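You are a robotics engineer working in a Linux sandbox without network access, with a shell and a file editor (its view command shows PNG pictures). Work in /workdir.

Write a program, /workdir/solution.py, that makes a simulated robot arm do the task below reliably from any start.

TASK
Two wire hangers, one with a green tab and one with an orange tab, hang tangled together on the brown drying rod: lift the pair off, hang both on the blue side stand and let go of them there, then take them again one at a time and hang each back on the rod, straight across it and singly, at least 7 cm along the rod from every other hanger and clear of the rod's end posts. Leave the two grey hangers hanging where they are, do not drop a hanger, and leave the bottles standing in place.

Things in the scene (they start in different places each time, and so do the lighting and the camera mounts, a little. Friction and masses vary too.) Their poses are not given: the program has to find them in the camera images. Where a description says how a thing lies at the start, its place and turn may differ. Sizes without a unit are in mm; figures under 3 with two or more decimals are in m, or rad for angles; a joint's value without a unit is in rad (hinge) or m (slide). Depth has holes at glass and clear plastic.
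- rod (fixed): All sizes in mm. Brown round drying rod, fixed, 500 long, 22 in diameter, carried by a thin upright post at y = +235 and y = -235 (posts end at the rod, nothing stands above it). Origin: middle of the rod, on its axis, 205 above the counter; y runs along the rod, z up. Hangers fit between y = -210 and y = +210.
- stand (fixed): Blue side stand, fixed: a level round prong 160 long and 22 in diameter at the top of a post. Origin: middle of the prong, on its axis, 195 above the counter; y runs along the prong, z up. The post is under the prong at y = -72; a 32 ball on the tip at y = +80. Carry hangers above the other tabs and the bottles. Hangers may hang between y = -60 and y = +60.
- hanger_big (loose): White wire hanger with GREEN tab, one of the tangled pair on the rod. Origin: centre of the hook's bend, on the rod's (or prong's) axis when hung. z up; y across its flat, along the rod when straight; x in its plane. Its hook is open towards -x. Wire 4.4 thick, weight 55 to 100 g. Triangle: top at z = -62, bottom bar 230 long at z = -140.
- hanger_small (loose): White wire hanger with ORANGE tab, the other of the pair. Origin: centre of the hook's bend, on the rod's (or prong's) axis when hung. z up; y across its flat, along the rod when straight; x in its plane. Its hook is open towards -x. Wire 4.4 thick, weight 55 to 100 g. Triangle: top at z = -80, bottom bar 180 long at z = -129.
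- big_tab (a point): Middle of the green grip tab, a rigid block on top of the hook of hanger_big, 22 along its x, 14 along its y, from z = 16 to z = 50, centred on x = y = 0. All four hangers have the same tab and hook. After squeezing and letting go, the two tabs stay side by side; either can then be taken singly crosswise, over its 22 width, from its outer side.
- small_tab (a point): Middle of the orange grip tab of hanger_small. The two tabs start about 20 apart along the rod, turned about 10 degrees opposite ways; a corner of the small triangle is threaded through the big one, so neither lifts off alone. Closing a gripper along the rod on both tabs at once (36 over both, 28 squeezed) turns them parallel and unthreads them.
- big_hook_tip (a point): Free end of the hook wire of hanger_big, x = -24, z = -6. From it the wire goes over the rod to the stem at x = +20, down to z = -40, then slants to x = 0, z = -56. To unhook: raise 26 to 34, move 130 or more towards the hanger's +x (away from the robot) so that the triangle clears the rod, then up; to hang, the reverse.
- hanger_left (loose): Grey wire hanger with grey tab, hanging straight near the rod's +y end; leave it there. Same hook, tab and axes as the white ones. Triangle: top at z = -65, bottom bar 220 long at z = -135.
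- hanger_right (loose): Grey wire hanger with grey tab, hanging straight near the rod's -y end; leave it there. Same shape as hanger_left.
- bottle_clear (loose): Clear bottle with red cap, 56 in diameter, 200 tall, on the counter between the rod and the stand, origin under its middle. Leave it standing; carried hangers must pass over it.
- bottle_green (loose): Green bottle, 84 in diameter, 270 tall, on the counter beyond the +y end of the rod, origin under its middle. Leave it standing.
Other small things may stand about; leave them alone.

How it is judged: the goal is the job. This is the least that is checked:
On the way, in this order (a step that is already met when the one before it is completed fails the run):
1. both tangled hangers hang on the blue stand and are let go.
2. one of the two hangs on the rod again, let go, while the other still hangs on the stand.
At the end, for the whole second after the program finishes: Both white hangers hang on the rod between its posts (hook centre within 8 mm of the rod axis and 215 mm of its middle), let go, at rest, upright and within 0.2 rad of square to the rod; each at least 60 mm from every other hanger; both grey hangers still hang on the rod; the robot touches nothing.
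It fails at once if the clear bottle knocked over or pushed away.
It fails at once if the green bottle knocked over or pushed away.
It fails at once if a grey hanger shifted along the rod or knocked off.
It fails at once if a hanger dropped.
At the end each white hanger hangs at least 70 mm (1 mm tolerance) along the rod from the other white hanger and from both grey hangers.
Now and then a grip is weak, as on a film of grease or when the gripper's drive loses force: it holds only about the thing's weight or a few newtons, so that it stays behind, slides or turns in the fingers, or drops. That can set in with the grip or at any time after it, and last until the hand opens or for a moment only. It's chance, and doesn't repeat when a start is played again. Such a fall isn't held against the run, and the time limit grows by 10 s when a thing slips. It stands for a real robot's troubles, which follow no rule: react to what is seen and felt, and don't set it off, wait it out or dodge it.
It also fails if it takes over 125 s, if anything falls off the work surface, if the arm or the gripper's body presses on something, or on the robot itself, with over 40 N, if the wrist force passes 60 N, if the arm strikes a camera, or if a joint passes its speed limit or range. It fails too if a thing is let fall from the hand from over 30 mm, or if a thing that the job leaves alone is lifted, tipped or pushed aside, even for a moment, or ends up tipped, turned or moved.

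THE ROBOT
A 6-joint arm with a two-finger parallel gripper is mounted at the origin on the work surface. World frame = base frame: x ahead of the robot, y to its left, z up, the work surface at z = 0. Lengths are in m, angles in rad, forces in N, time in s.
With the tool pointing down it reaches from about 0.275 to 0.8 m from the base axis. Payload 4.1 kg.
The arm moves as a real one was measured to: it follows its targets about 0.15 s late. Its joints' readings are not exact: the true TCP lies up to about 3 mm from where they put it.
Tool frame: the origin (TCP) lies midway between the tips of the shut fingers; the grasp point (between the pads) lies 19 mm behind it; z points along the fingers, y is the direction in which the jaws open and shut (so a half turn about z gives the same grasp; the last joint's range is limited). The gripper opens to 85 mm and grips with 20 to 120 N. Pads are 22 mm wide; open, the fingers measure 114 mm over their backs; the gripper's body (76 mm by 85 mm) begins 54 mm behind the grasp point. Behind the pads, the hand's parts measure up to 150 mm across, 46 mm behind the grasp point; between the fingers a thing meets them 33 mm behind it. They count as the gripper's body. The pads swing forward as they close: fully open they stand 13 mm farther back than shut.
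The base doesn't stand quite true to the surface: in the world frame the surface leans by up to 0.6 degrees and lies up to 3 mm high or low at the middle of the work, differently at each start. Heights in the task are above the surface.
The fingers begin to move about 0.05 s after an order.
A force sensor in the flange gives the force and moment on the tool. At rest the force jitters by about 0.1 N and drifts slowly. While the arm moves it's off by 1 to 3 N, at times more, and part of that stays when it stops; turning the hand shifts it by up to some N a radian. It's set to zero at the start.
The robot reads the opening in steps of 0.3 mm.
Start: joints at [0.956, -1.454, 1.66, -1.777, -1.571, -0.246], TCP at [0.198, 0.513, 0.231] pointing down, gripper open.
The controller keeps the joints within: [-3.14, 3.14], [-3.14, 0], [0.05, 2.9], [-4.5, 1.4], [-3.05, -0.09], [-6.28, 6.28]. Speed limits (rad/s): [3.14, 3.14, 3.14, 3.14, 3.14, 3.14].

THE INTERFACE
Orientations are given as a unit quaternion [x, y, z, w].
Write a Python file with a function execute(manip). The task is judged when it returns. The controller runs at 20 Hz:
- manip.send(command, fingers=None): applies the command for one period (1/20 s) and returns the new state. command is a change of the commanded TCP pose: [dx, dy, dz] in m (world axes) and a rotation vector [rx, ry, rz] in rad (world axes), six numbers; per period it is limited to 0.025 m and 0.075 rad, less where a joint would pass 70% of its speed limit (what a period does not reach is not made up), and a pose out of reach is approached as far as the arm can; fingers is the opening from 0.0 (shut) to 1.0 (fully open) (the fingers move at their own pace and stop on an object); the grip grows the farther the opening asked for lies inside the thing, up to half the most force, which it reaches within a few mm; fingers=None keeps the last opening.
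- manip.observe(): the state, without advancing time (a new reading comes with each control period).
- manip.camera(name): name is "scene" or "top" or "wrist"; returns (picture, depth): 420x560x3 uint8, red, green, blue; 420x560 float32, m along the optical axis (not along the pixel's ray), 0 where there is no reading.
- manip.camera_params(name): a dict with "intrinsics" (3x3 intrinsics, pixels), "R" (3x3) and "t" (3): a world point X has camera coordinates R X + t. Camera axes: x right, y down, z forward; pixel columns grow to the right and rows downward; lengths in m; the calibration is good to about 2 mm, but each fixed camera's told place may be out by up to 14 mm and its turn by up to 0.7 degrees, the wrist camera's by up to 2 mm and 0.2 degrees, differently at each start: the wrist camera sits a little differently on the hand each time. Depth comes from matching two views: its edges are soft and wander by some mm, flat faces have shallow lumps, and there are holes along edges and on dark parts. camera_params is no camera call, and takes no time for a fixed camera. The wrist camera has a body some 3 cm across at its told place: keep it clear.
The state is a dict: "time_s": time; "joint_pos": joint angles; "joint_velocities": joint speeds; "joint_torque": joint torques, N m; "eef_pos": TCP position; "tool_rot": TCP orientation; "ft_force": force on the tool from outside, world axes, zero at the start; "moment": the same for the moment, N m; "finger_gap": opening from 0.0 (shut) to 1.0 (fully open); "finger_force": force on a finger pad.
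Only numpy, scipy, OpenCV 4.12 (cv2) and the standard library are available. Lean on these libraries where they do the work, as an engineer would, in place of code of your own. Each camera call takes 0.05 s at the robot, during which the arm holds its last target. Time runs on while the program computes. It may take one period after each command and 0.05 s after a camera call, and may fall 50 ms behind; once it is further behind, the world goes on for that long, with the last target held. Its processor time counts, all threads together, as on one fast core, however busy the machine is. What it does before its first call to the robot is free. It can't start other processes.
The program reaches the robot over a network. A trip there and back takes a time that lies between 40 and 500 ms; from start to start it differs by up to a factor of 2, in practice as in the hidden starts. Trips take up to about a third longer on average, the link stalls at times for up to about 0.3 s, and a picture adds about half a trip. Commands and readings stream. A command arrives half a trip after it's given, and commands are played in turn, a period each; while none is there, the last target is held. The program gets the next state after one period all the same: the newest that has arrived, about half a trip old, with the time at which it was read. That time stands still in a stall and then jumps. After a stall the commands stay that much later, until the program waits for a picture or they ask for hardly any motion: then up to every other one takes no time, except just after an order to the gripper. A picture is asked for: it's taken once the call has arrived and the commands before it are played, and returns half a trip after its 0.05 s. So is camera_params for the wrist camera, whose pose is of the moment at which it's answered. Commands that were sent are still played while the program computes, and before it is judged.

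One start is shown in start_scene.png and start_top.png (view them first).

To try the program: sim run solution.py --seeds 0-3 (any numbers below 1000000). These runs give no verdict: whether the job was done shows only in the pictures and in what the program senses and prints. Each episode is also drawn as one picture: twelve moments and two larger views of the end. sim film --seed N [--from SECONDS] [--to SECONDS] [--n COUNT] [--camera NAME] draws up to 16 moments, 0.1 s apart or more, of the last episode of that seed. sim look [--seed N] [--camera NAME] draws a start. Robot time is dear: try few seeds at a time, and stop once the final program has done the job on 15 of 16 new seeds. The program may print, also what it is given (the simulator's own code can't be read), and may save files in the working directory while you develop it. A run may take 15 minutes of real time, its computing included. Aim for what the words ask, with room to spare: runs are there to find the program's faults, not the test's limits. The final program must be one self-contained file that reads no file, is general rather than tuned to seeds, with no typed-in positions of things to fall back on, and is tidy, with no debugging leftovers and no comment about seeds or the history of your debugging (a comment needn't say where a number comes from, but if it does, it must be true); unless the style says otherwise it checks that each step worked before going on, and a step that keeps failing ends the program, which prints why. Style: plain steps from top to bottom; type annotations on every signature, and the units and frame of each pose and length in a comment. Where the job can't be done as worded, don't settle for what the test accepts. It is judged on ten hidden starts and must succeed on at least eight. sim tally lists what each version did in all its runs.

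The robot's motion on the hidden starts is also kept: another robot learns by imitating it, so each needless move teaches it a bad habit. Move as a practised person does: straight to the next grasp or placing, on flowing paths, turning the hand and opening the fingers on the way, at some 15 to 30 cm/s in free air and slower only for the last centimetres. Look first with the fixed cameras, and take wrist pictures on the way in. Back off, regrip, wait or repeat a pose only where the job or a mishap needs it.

View /workdir/start_scene.png

View /workdir/start_top.png

```bash
cd /workdir; ls -la; sim --help; sim run --help; sim film --help; sim look --help; nproc; python3 -c "import matplotlib; print('mpl')"
```

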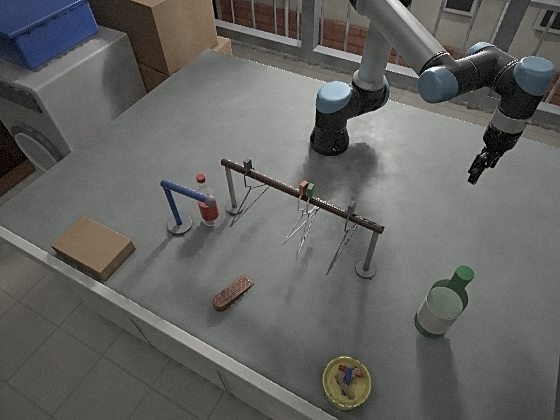

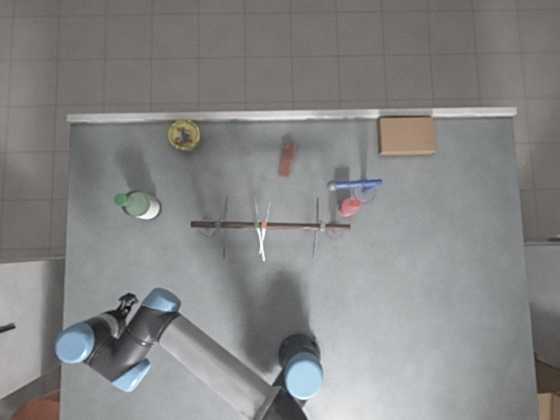

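```text
total 644
drwxr-xr-x  3 agent agent   4096 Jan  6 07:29 .
drwxr-xr-x 23 root  root    4096 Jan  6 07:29 ..
drwxr-xr-x  2 agent agent   4096 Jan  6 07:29 pics
-rw-r--r--  1 agent agent 353476 Jan  1  1970 start_scene.png
-rw-r--r--  1 agent agent 290537 Jan  1  1970 start_top.png
usage: sim [-h] {run,look,film,tally} ...

positional arguments:
  {run,look,film,tally}

options:
  -h, --help            show this help message and exit
usage: sim run [-h] [--seeds SEEDS] [--film] program

positional arguments:
  program

options:
  -h, --help     show this help message and exit
  --seeds SEEDS
  --film
usage: sim film [-h] [--seed SEED] [--from START] [--to STOP] [--n N]
                [--camera CAMERA]

options:
  -h, --help       show this help message and exit
  --seed SEED
  --from START
  --to STOP
  --n N
  --camera CAMERA
usage: sim look [-h] [--seed SEED] [--camera CAMERA]

options:
  -h, --help       show this help message and exit
  --seed SEED
  --camera CAMERA
4
Traceback (most recent call last):
  File "<string>", line 1, in <module>
    import matplotlib; print('mpl')
    ^^^^^^^^^^^^^^^^^
ModuleNotFoundError: No module named 'matplotlib'
```

```bash
cd /workdir; for s in 1 2 3 4 5 6; do sim look --seed $s --camera top; done; sim look --seed 1 --camera wrist; sim look --seed 1; ls pics
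cat > grab.py <<'E'
import numpy as np, pickle, time
def execute(manip):
    d={}
    s=manip.observe(); print(s)
    for n in ("scene","top","wrist"):
        t=time.time()
        d[n]=manip.camera(n)+(manip.camera_params(n),)
        print(n,d[n][2],manip.observe()["time_s"])
    d['s']=s
    pickle.dump(d,open("/workdir/data/g_%d.pkl"%(time.time()*1000),"wb"))
E
mkdir -p data; sim run grab.py --seeds 0-0; ls data; sim tally
```

```text
picture: /workdir/pics/look_1.png
picture: /workdir/pics/look_2.png
picture: /workdir/pics/look_3.png
picture: /workdir/pics/look_4.png
picture: /workdir/pics/look_5.png
picture: /workdir/pics/look_6.png
picture: /workdir/pics/look_7.png
picture: /workdir/pics/look_8.png
look_1.png
look_2.png
look_3.png
look_4.png
look_5.png
look_6.png
look_7.png
look_8.png
seed 0: ran (2.92 s)
  peaks (forces smoothed over 0.04 s; joint_speed as a share of its limit): {'wrist_N': 0.03, 'joint_speed': 0.0}
  printed:
    {'time_s': 0.0, 'joint_pos': array([ 0.955896, -1.4535  ,  1.660008, -1.777296, -1.5708  , -0.246108]), 'joint_velocities': array([ 0.00059325, -0.00026819, -0.00116268, -0.00041687, -0.00111587,
            0.00017072]), 'joint_torque': array([-1.19266194e-03, -2.79720743e+01, -2.26447254e+01, -2.54609563e+00,
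           -1.33420704e-02,  1.20297777e-02]), 'eef_pos': array([0.19825493, 0.51300313, 0.23130186]), 'tool_rot': array([ 8.24769429e-01,  5.65469176e-01, -3.26574557e-06,  3.16889462e-06]), 'ft_force': array([0., 0., 0.]), 'moment': array([-4.67192297e-05, -6.57354488e-04,  3.97640566e-04]), 'finger_force': 0.0, 'finger_gap': 1.0004683840749415}
    scene {'intrinsics': array([[384.63560853,   0.        , 285.51763716],
           [  0.        , 384.63560853, 212.43356619],
           [  0.        ,   0.        ,   1.        ]]), 'R': array([[-0.52274417,  0.85229135,  0.01838459],
           [ 0.66580639,  0.42164372, -0.6155635 ],
           [-0.53239119, -0.30954165, -0.78787282]]), 't': array([ 0.1869862 , -0.26694338,  1.50492951])} 0.2667
    top {'intrinsics': array([[358.6743514 ,   0.        , 275.98082898],
           [  0.        , 358.6743514 , 206.94645902],
           [  0.        ,   0.        ,   1.        ]]), 'R': array([[-0.01303225, -0.99990618, -0.00421695],
           [-0.99551248,  0.01337007, -0.09368104],
           [ 0.09372863,  0.00297715, -0.99559333]]), 't': array([0.07037079, 0.52859517, 1.27853704])} 0.7917
    wrist {'intrinsics': array([[461.90959978,   0.        , 279.80832358],
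           [  0.        , 461.90959978, 208.01628489],
           [  0.        ,   0.        ,   1.        ]]), 'R': array([[ 9.32991543e-01, -3.59898232e-01, -2.08483913e-04],
           [-3.42522522e-01, -8.88124691e-01,  3.06452043e-01],
           [-1.10476708e-01, -2.85845754e-01, -9.51886076e-01]]), 't': array([-0.02540354,  0.48378359,  0.54831642])} 1.4833
1 run
g_1799220733847.pkl
version 1, grab.py: 1 runs, on seeds 0; peak wrist force 0 N, highest fall 0 mm, largest shift of a thing to be left alone 0 mm
The program as it stands hasn't run.
```

```bash
cd /workdir; python3 -c "
import cv2,numpy as np
ims=[cv2.imread('pics/look_%d.png'%i) for i in range(1,9)]
print([i.shape for i in ims])
ims=[cv2.resize(i,(560,420)) for i in ims]
cv2.imwrite('m.png',np.vstack([np.hstack(ims[0:3]),np.hstack(ims[3:6]),np.hstack(ims[6:8]+[ims[0]*0])]))"; ls pics
```

View /workdir/m.png

```text
[(420, 560, 3), (420, 560, 3), (420, 560, 3), (420, 560, 3), (420, 560, 3), (420, 560, 3), (420, 560, 3), (420, 560, 3)]
look_1.png
look_2.png
look_3.png
look_4.png
look_5.png
look_6.png
look_7.png
look_8.png
```

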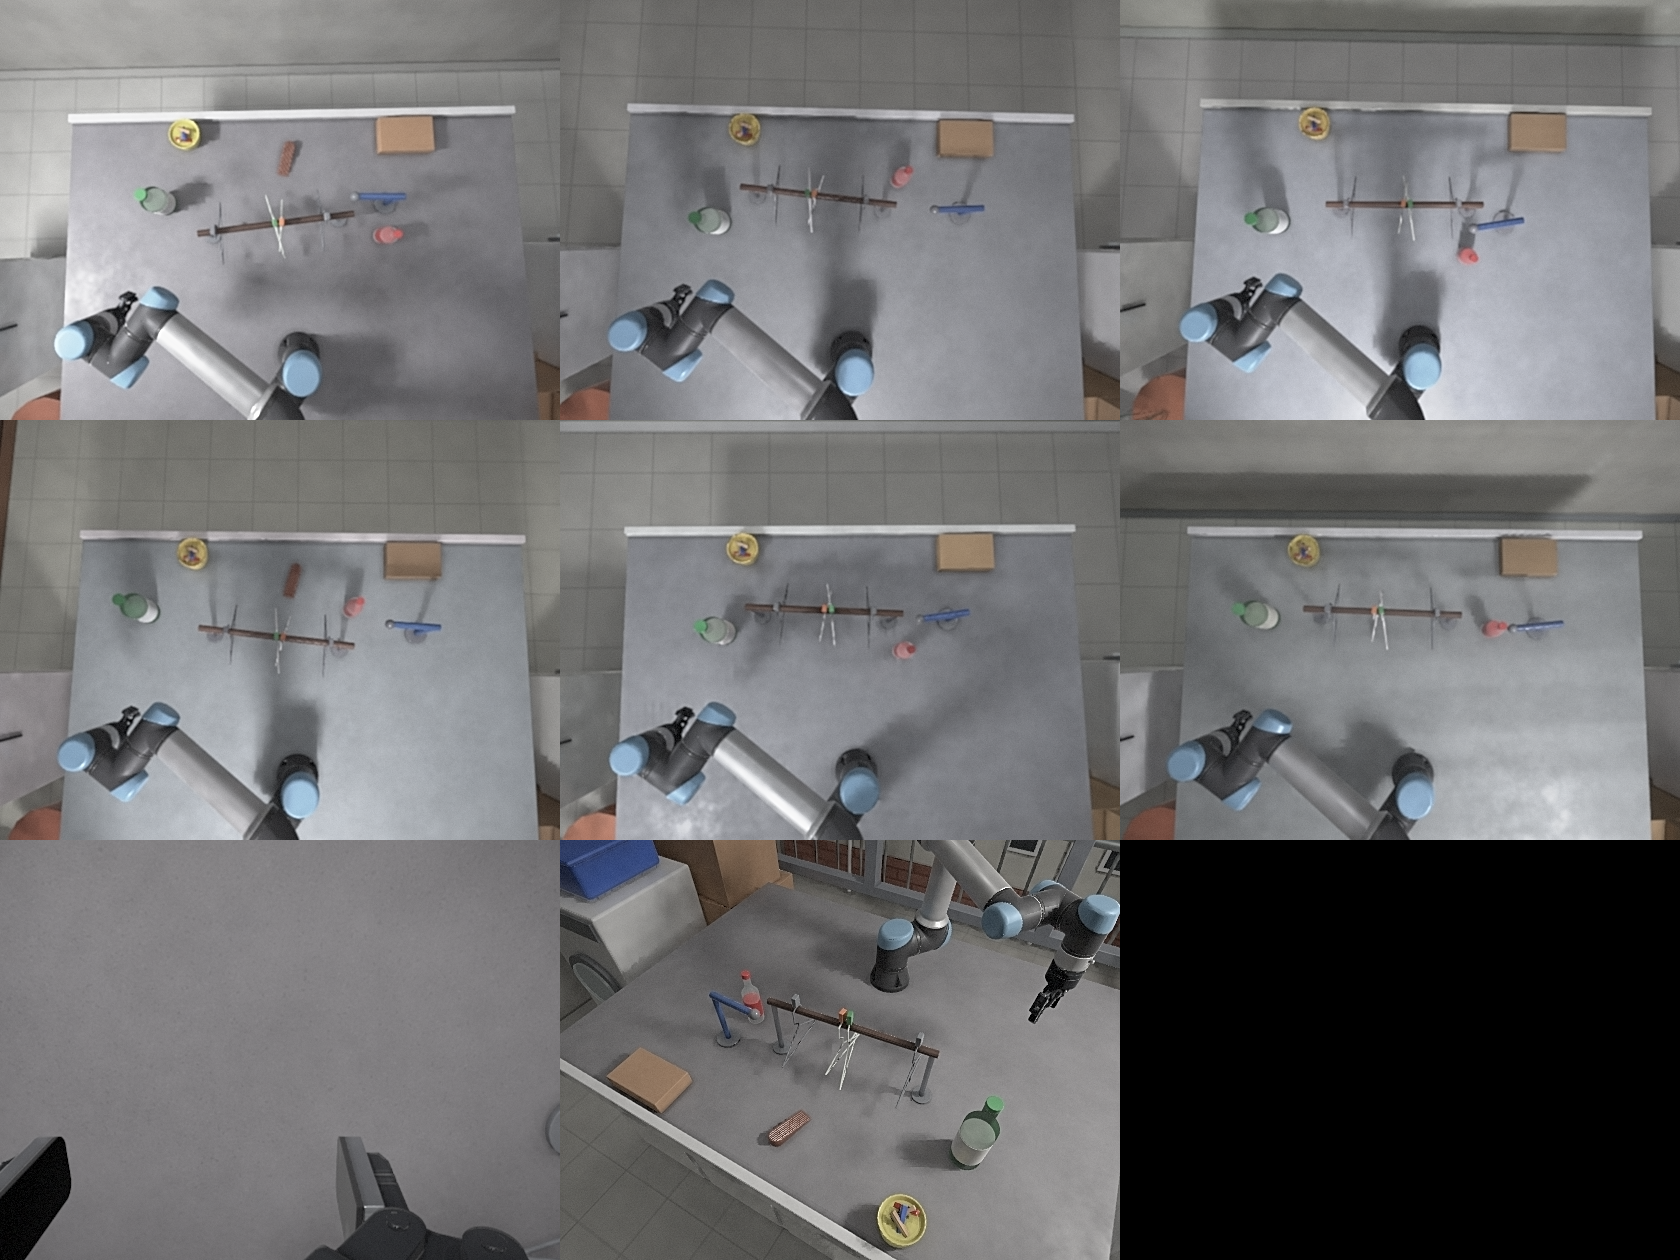

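```bash
cd /workdir; cat > an.py <<'E'
import pickle,glob,cv2,numpy as np
from scipy.spatial.transform import Rotation as Ro
np.set_printoptions(precision=4,suppress=True)
d=pickle.load(open(glob.glob('data/g_*')[0],'rb'))
def cloud(dep,p):
    K=p['intrinsics'];v,u=np.mgrid[:420,:560]
    X=np.stack([(u-K[0,2])/K[0,0]*dep,(v-K[1,2])/K[1,1]*dep,dep],-1)
    return (X-p['t'])@p['R']
rows=[]
for n,(x0,y0) in (('top',(170,140)),('scene',(150,140))):
    im,dep,p=d[n];P=cloud(dep,p)
    print(n,-p['R'].T@p['t'])
    z=cv2.applyColorMap(np.clip(P[...,2]/.3*255,0,255).astype('u1'),cv2.COLORMAP_JET);z[dep==0]=0
    c=lambda a:cv2.resize(a[y0:y0+140,x0:x0+240],None,fx=4,fy=4,interpolation=0)
    rows.append(np.hstack([c(im[...,::-1]),c(z)]))
    hsv=cv2.cvtColor(im,cv2.COLOR_RGB2HSV)
    m=(hsv[...,0]>100)&(hsv[...,0]<125)&(hsv[...,1]>110)&(abs(P[...,2]-.2)<.03)&(P[...,0]>.3)&(abs(P[...,1])<.6)
    print(P[m].min(0),P[m].max(0),np.median(P[m],0))
cv2.imwrite('m.png',np.vstack(rows))
s=d['s'];R=Ro.from_quat(s['tool_rot']).as_matrix();p=d['wrist'][2]
print(R.T@(-p['R'].T@p['t']-s['eef_pos']),p['R']@R)
def fk(q,a,dd):
    al=[np.pi/2,0,0,np.pi/2,-np.pi/2,0];T=np.eye(4)
    for i in range(6):
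        c,s_=np.cos(q[i]),np.sin(q[i]);ca,sa=np.cos(al[i]),np.sin(al[i])
        T=T@np.array([[c,-s_*ca,s_*sa,a[i]*c],[s_,c*ca,-c*sa,a[i]*s_],[0,sa,ca,dd[i]],[0,0,0,1]])
    return T
print(fk(s['joint_pos'],[0,-.425,-.3922,0,0,0],[.1625,0,0,.1333,.0997,.0996]))
E
python3 an.py
```

View /workdir/m.png

```text
top [0.4073 0.0595 1.3227]
[ 0.5773 -0.4511  0.1976] [ 0.5952 -0.3504  0.2135] [ 0.584  -0.4226  0.2098]
scene [1.0767 0.419  1.0179]
[ 0.5664 -0.4477  0.2015] [ 0.5812 -0.3488  0.2084] [ 0.5745 -0.3989  0.2038]
[ 0.0786  0.0251 -0.1424] [[ 0.0006  1.      0.0002]
 [-0.9519  0.0007 -0.3064]
 [-0.3064 -0.      0.9519]]
[[-0.9328  0.3605  0.     -0.1988]
 [ 0.3605  0.9328  0.     -0.5125]
 [ 0.      0.     -1.      0.4046]
 [ 0.      0.      0.      1.    ]]
```

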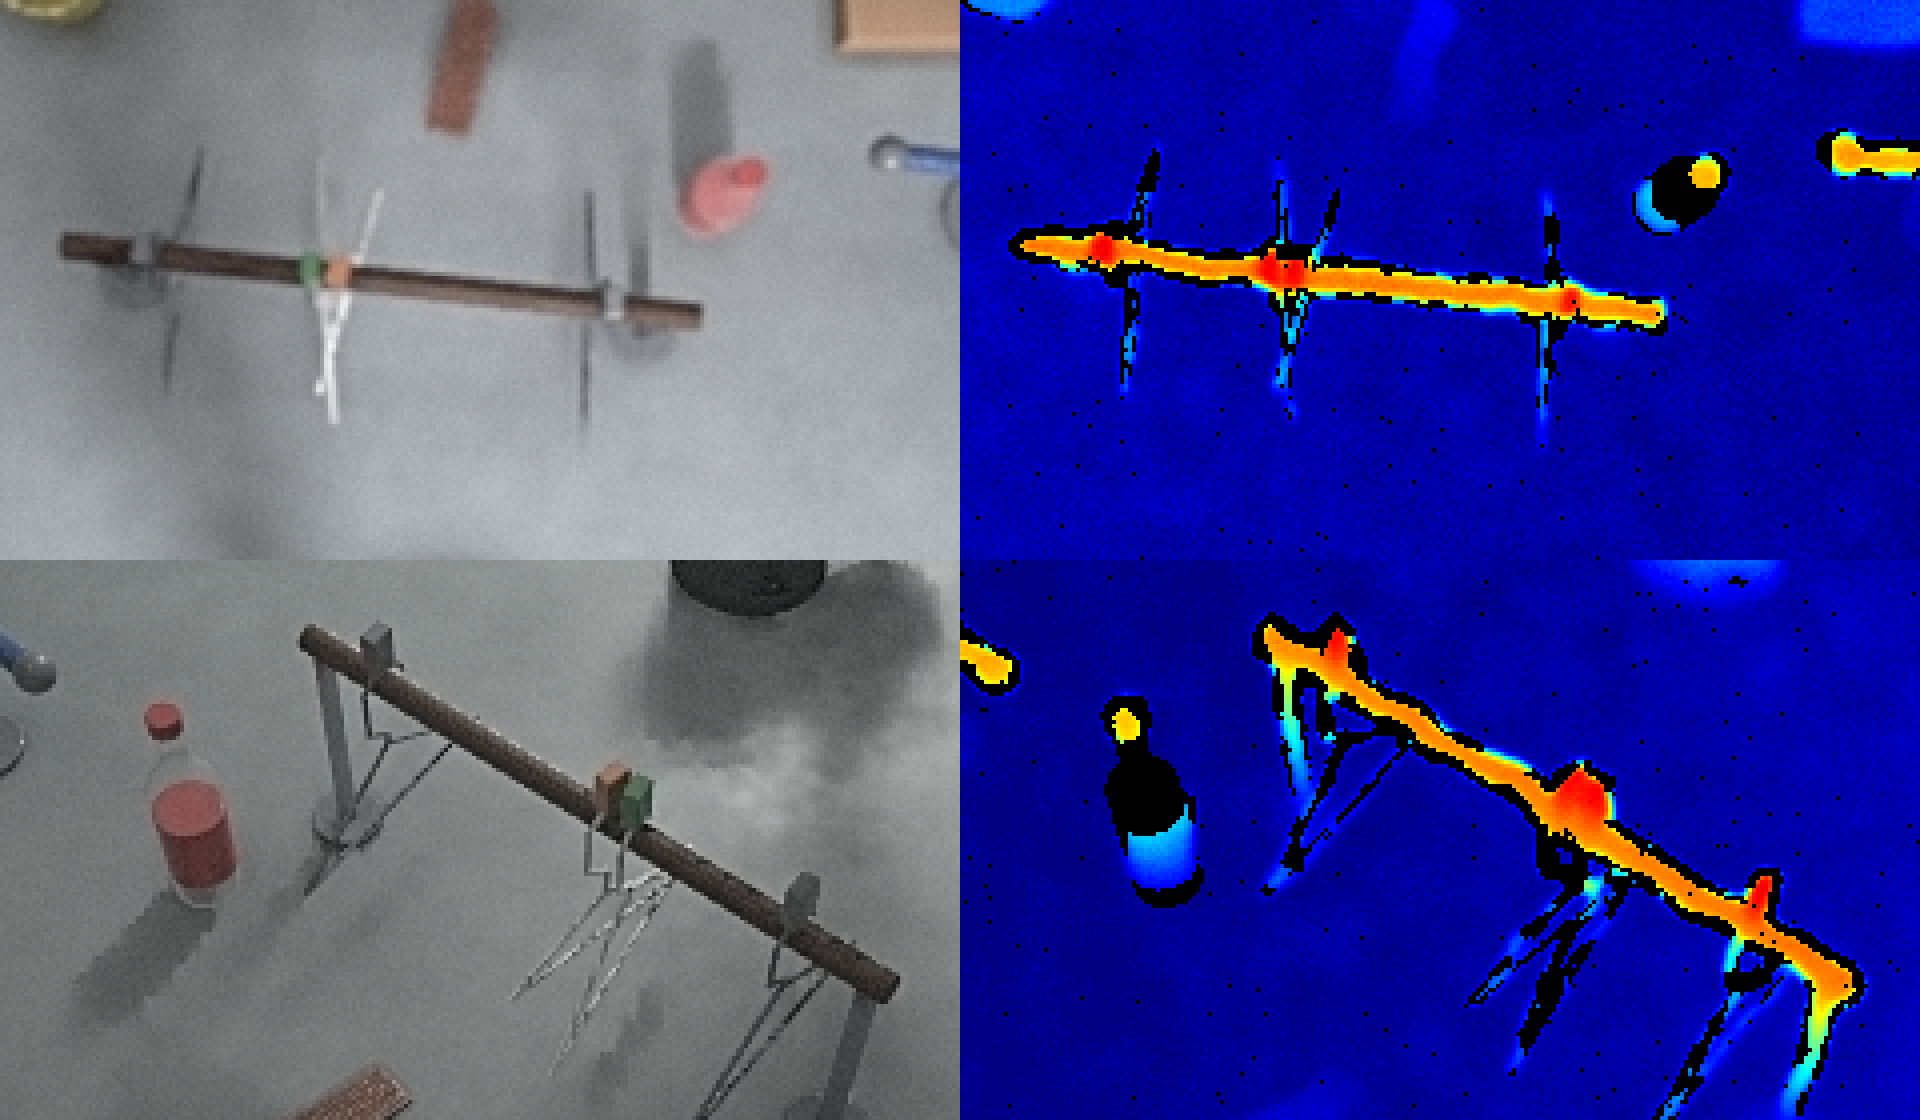

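```bash
cd /workdir; for s in $(seq 7 36); do sim look --seed $s --camera top; done > l.txt; python3 -c "
import cv2,numpy as np
fs=[l.split()[-1] for l in open('l.txt')]
ims=[cv2.resize(cv2.imread(f)[110:370,170:470],None,fx=1.1,fy=1.1) for f in fs]
for i,m in enumerate(ims): cv2.putText(m,str(i+7),(5,270),0,.8,(0,0,255),2)
cv2.imwrite('m.png',np.vstack([np.hstack(ims[i:i+6]) for i in range(0,30,6)]))"
```

View /workdir/m.png

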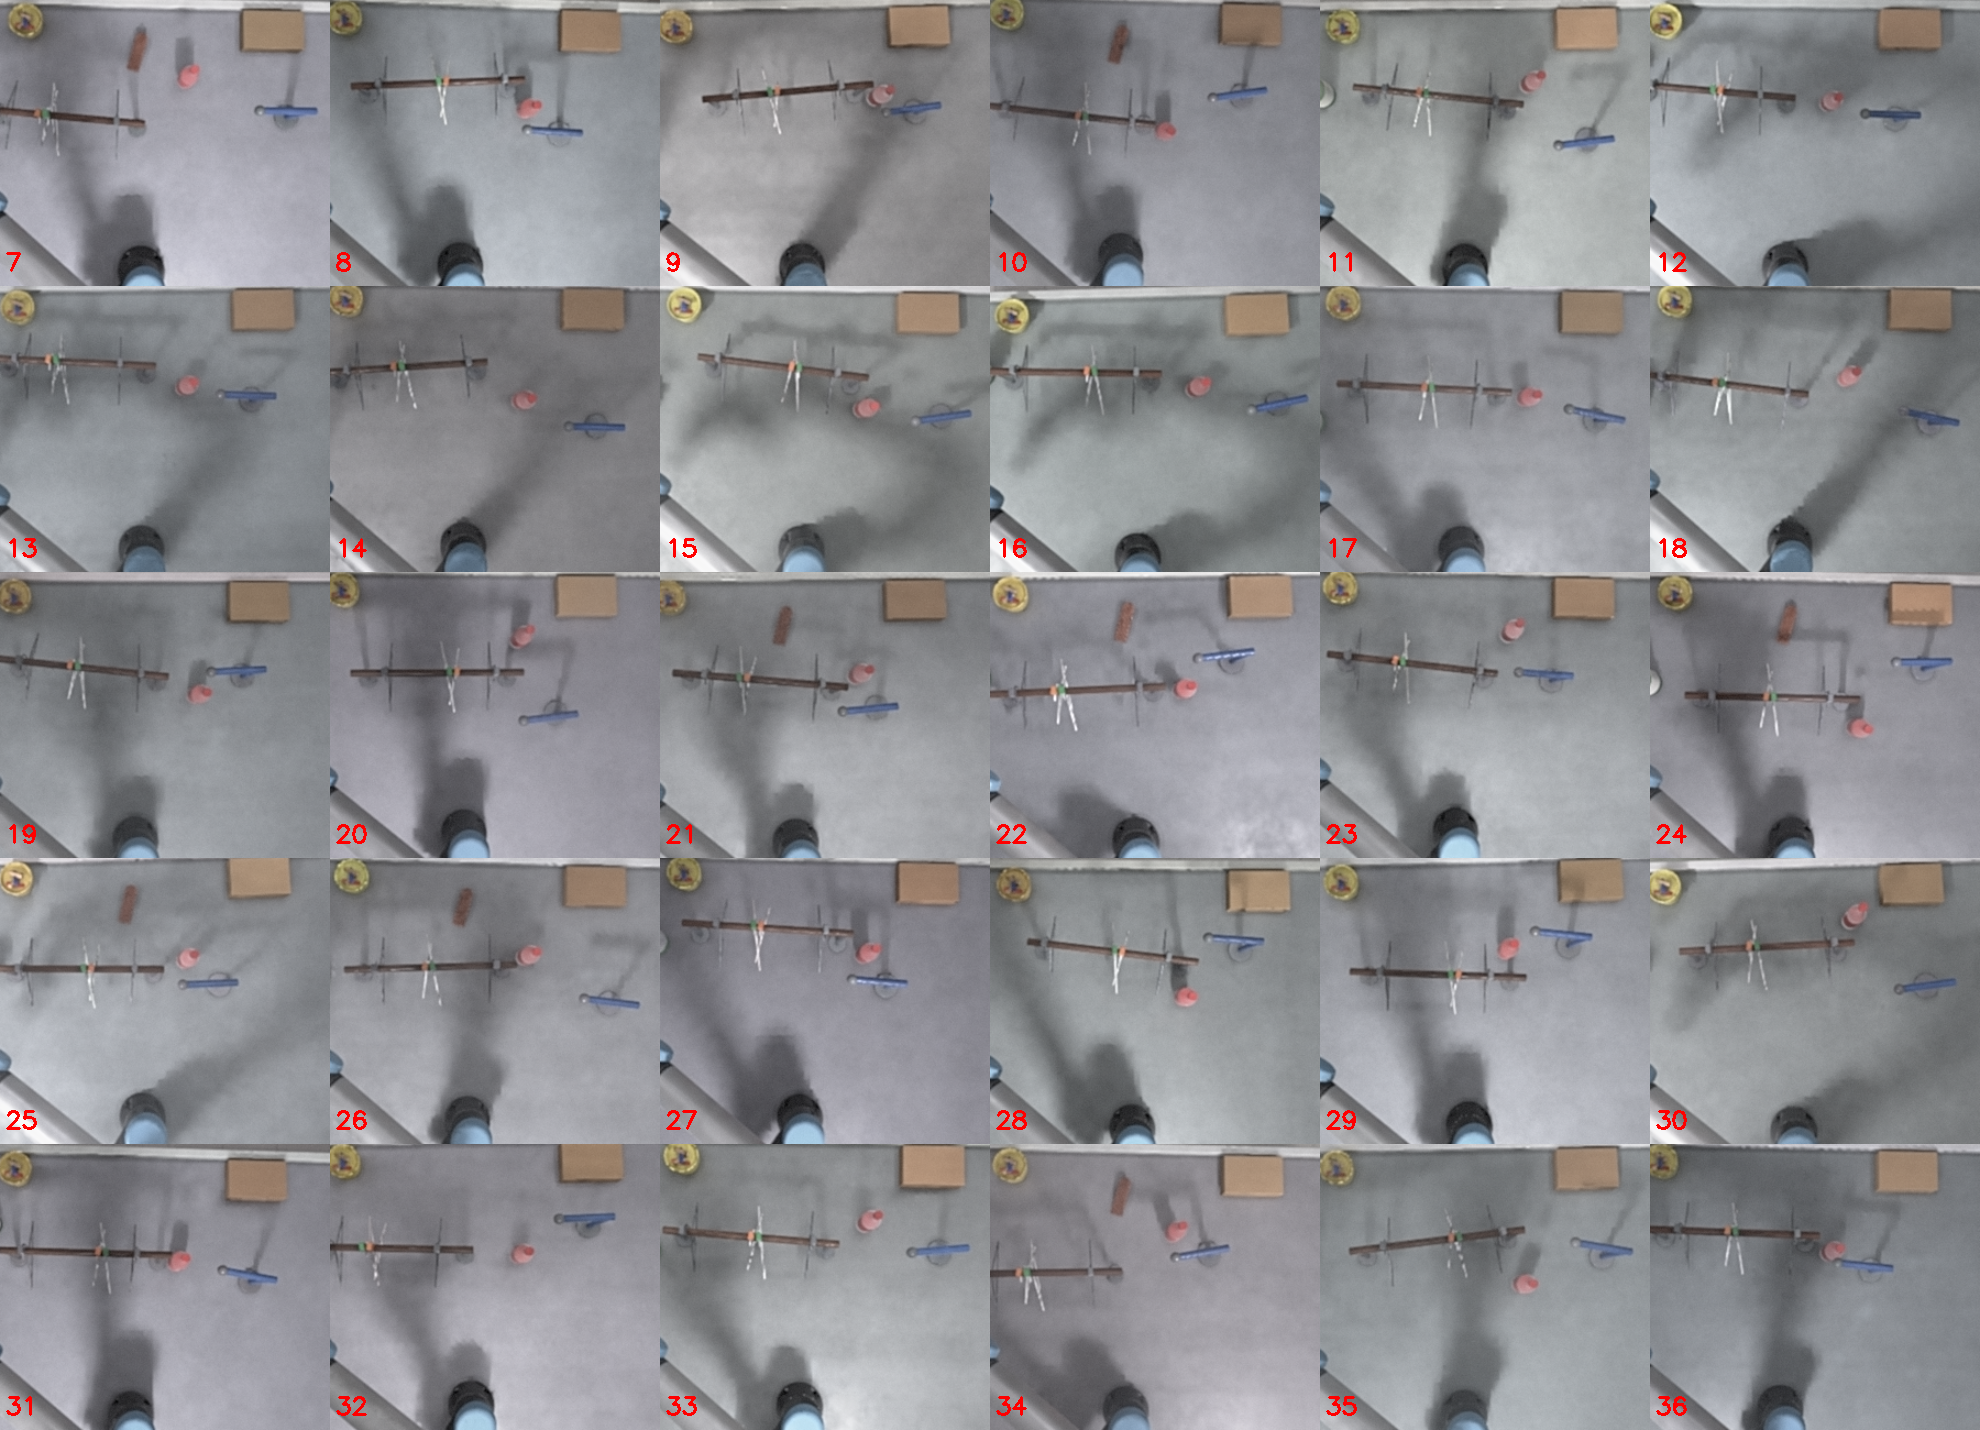

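```bash
cd /workdir; cat > harness.py <<'E'

# ---- development harness (appended to dev.py only) ----
import pickle as _pk, time as _tm, traceback as _tb
_execute = execute
class _Log:
    def __init__(s, m): s.m=m; s.states=[]; s.pics=[]; s.params=[]
    def send(s, c, fingers=None):
        st=s.m.send(c, fingers); s.states.append((np.array(c),fingers,st)); return st
    def observe(s): return s.m.observe()
    def camera(s, n):
        r=s.m.camera(n); s.pics.append((n,r[0],r[1],s.m.observe(),len(s.states))); return r
    def camera_params(s, n):
        p=s.m.camera_params(n); s.params.append((n,p,s.m.observe())); return p
def execute(manip):
    L=_Log(manip)
    try: _execute(L)
    except Exception: print(_tb.format_exc())
    f="/workdir/data/r_%d.pkl"%(int(_tm.time()*100)%10**7)
    _pk.dump(dict(states=L.states,pics=L.pics,params=L.params),open(f,"wb")); print("log",f)
E
cat > probe.py <<'E'
import numpy as np, cv2
from scipy.spatial.transform import Rotation as Ro, Slerp
from scipy.optimize import least_squares
np.set_printoptions(precision=4,suppress=True)
DT=.05
def pose(p=(0,0,0),yaw=0,pitch=0):
    T=np.eye(4);T[:3,:3]=Ro.from_euler('ZY',[yaw,pitch]).as_matrix();T[:3,3]=p;return T
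DOWN=np.diag([1.,-1,-1,1])
def tool(s):
    T=np.eye(4);T[:3,:3]=Ro.from_quat(s['tool_rot']).as_matrix();T[:3,3]=s['eef_pos'];return T
def cloud(dep,K,T):
    v,u=np.mgrid[:420,:560]
    X=np.stack([(u-K[0,2])/K[0,0]*dep,(v-K[1,2])/K[1,1]*dep,dep],-1)
    return X@T[:3,:3].T+T[:3,3]
def ext(p):
    T=np.eye(4);T[:3,:3]=p['R'].T;T[:3,3]=-p['R'].T@p['t'];return T
def execute(m):
    cur=[tool(m.observe())]
    def move(ws,fingers=None):
        Ts=[cur[0]]+[w for w,_ in ws];t=[0]
        for a,(b,v) in zip(Ts,ws):
            t.append(t[-1]+max(np.linalg.norm(a[:3,3]-b[:3,3])/v,Ro.from_matrix(a[:3,:3].T@b[:3,:3]).magnitude()/1.3,DT))
        R0=Ro.from_matrix(cur[0][:3,:3])
        X=np.array([np.r_[T[:3,3],(Ro.from_matrix(T[:3,:3])*R0.inv()).as_rotvec()] for T in Ts])
        ts=np.arange(0,t[-1]+DT,DT);D=np.diff(np.stack([np.interp(ts,t,x) for x in X.T],1),axis=0)
        k=np.hanning(10)[1:-1];k/=k.sum()
        P=X[0]+np.cumsum(np.stack([np.convolve(d,k) for d in D.T],1),0)
        pp,pr=X[0,:3],R0
        for p in P:
            r=Ro.from_rotvec(p[3:])*R0
            m.send(np.r_[p[:3]-pp,(r*pr.inv()).as_rotvec()],fingers);fingers=None;pp,pr=p[:3],r
        cur[0]=Ts[-1]
    def wait(n,f=None):
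        for i in range(n): s=m.send(np.zeros(6),f);f=None
        return s
    pw=m.camera_params('wrist');mount=np.linalg.inv(cur[0])@ext(pw)
    im,dep=m.camera('top');p=m.camera_params('top');P=cloud(dep,p['intrinsics'],ext(p))
    def masks(im):
        h,s,v=cv2.split(cv2.cvtColor(im,cv2.COLOR_RGB2HSV))
        return (h>45)&(h<85)&(s>70),(h>3)&(h<22)&(s>110)&(v>120),((h<20)|(h>170))&(s>50),(h>100)&(h<125)&(s>100)
    def line(Q):
        vx,vy,x,y=cv2.fitLine(Q[:,:2].astype('f4'),cv2.DIST_L1,0,.01,.01).ravel()
        return pose((x,y,np.median(Q[:,2])-.009),np.arctan(-vx/vy))
    g,o,b,bl=masks(im);w=(P[...,0]>.3)&(P[...,0]<.7)&(P[...,2]>.18)&(P[...,2]<.29)
    rod=line(P[b&w&(P[...,1]>-.1)&(P[...,1]<.3)]);stand=line(P[bl&w&(P[...,1]<-.1)])
    c=(np.median(P[g&w&(P[...,1]<.3)],0)+np.median(P[o&w&(P[...,2]>.235)],0))/2
    rod=rod@pose((0,(np.linalg.inv(rod)@np.r_[c,1])[1],0));print(rod,stand)
    def look():
        wait(3);im,dep=m.camera('wrist');T=tool(m.observe());print('err',T[:3,3]-cur[0][:3,3])
        return im,cloud(dep,pw['intrinsics'],T@mount)
    def fit(im,P,bar,k):
        L=(P-bar[:3,3])@bar[:3,:3];Q=L[masks(im)[k]&(abs(L[...,0])<.04)&(abs(L[...,2])<.028)&(abs(L[...,1])<.12)][::5]
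        r=least_squares(lambda a:np.hypot(Q[:,0]-a[0]+a[2]*Q[:,1],Q[:,2]-a[1])-.011,[np.median(Q[:,0]),np.median(Q[:,2])-.009,0],loss='cauchy',f_scale=.001)
        print('fit',len(Q),r.x,np.std(r.fun));return bar@pose((r.x[0],0,r.x[1]),r.x[2])
    def tabs(im,P,bar):
        L=(P-bar[:3,3])@bar[:3,:3];out=[]
        for k in (0,1):
            Q=L[masks(im)[k]&(abs(L[...,0])<.04)&(L[...,2]>.044)&(L[...,2]<.06)];out.append(np.median(Q,0));print('tab',len(Q),out[-1])
        return out
    G=pose((0,0,.019),np.pi)@DOWN
    view=rod@pose((0,0,.075))@G
    mid=cur[0].copy();mid[:3,3]+=.25*(view[:3,3]-mid[:3,3]);mid[2,3]=.33;mid[:3,:3]=Ro.from_euler('z',.5).as_matrix()@mid[:3,:3]
    move([(mid,.25),(view,.25)],.06/.085)
    im,P=look();print(np.linalg.inv(tool(m.observe()))@ext(m.camera_params('wrist'))-mount)
    old=rod;rod=fit(im,P,rod,2);a,b=tabs(im,P,rod);rod=rod@pose((0,(a[1]+b[1])/2,0))
    stand[:3,3]+=rod[:3,3]-old[:3,3]
    move([(rod@pose((0,0,.04))@G,.15),(rod@G,.08)]);look()
    for gmm in (30,28,27,26,25,24,22,27):
        s=wait(14,gmm/85);print(gmm,s['finger_gap']*85,s['finger_force'],s['ft_force'])
    look()
    move([(rod@pose((.002,0,.031))@G,.06)]);look()
    def out(bar,G,tilt):
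        return [(bar@pose(pitch=-t*tilt)@pose((x,0,z))@G,v) for x,z,t,v in ((.06,.036,.2,.12),(.15,.11,.8,.2),(.15,.165,1,.2))]
    mid=pose((.55,-.15,.43))@G
    a=out(rod,G,0);b=out(stand,G,.27)
    move(a+[(mid,.25)]+[(b[2][0],.25),b[1],b[0]])
    im,P=look();stand=fit(im,P,stand,3)
    move([(stand@pose((.002,0,.031))@G,.1),(stand@pose((0,0,.003))@G,.06)]);look()
    wait(8,.05/.085)
    C=pose((0,0,.019),np.pi/2)@DOWN
    move([(stand@pose((0,0,.045))@G,.15),(stand@pose((0,.01,.06))@C,.15)])
    im,P=look();stand=fit(im,P,stand,3);a,b=tabs(im,P,stand);y=max(a[1],b[1])
    st=stand@pose((0,y+.007,0))
    move([(st@pose((0,0,.04))@C,.1),(st@C,.08)]);look()
    s=wait(14,20/85);print(s['finger_gap']*85,s['finger_force'],s['ft_force'])
    st=st@pose((0,.008,0))
    move([(st@pose((.002,0,.031))@C,.06)]);look()
    a=out(st,C,.27);b=out(rod,C,0)
    move(a+[(pose((.55,-.15,.43))@C,.25)]+[(b[2][0],.25),b[1],b[0]])
    im,P=look();rod=fit(im,P,rod,2)
    move([(rod@pose((.002,0,.031))@C,.1),(rod@pose((0,0,.003))@C,.06)]);look()
    wait(8,.05/.085);move([(rod@pose((0,0,.15))@C,.2)]);look();m.camera('scene');m.camera_params('scene');m.camera('top')
E
cat probe.py harness.py > dev.py; sim run dev.py --seeds 0-0
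```

```text
seed 0: ran (2.07 s)
  peaks (forces smoothed over 0.04 s; joint_speed as a share of its limit): {'wrist_N': 0.03, 'joint_speed': 0.0}
  printed:
    numpy/_core/fromnumeric.py:3860: RuntimeWarning: Mean of empty slice.
      return _methods._mean(a, axis=axis, dtype=dtype,
    numpy/_core/_methods.py:136: RuntimeWarning: invalid value encountered in divide
      ret = um.true_divide(
    numpy/linalg/_linalg.py:2431: RuntimeWarning: invalid value encountered in det
      r = _umath_linalg.det(a, signature=signature)
    [[ 0.9939  0.1107  0.         nan]
     [-0.1107  0.9939  0.         nan]
     [ 0.      0.      1.         nan]
     [ 0.      0.      0.         nan]] [[ 0.9888  0.149   0.      0.5852]
     [-0.149   0.9888 -0.     -0.4085]
     [-0.      0.      1.      0.1986]
     [ 0.      0.      0.      1.    ]]
    Traceback (most recent call last):
      File "/workdir/dev.py", line 108, in execute
        try: _execute(L)
             ~~~~~~~~^^^
      File "/workdir/dev.py", line 63, in execute
        move([(mid,.25),(view,.25)],.06/.085)
        ~~~~^^^^^^^^^^^^^^^^^^^^^^^^^^^^^^^^^
      File "/workdir/dev.py", line 22, in move
        t.append(t[-1]+max(np.linalg.norm(a[:3,3]-b[:3,3])/v,Ro.from_matrix(a[:3,:3].T@b[:3,:3]).magnitude()/1.3,DT))
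                                                             ~~~~~~~~~~~~~~^^^^^^^^^^^^^^^^^^^^^
      File "scipy/spatial/transform/_rotation.pyx", line 1159, in scipy.spatial.transform._rotation.Rotation.from_matrix
    numpy.linalg.LinAlgError: SVD did not converge
    
    log /workdir/data/r_2099940.pkl
1 run
```

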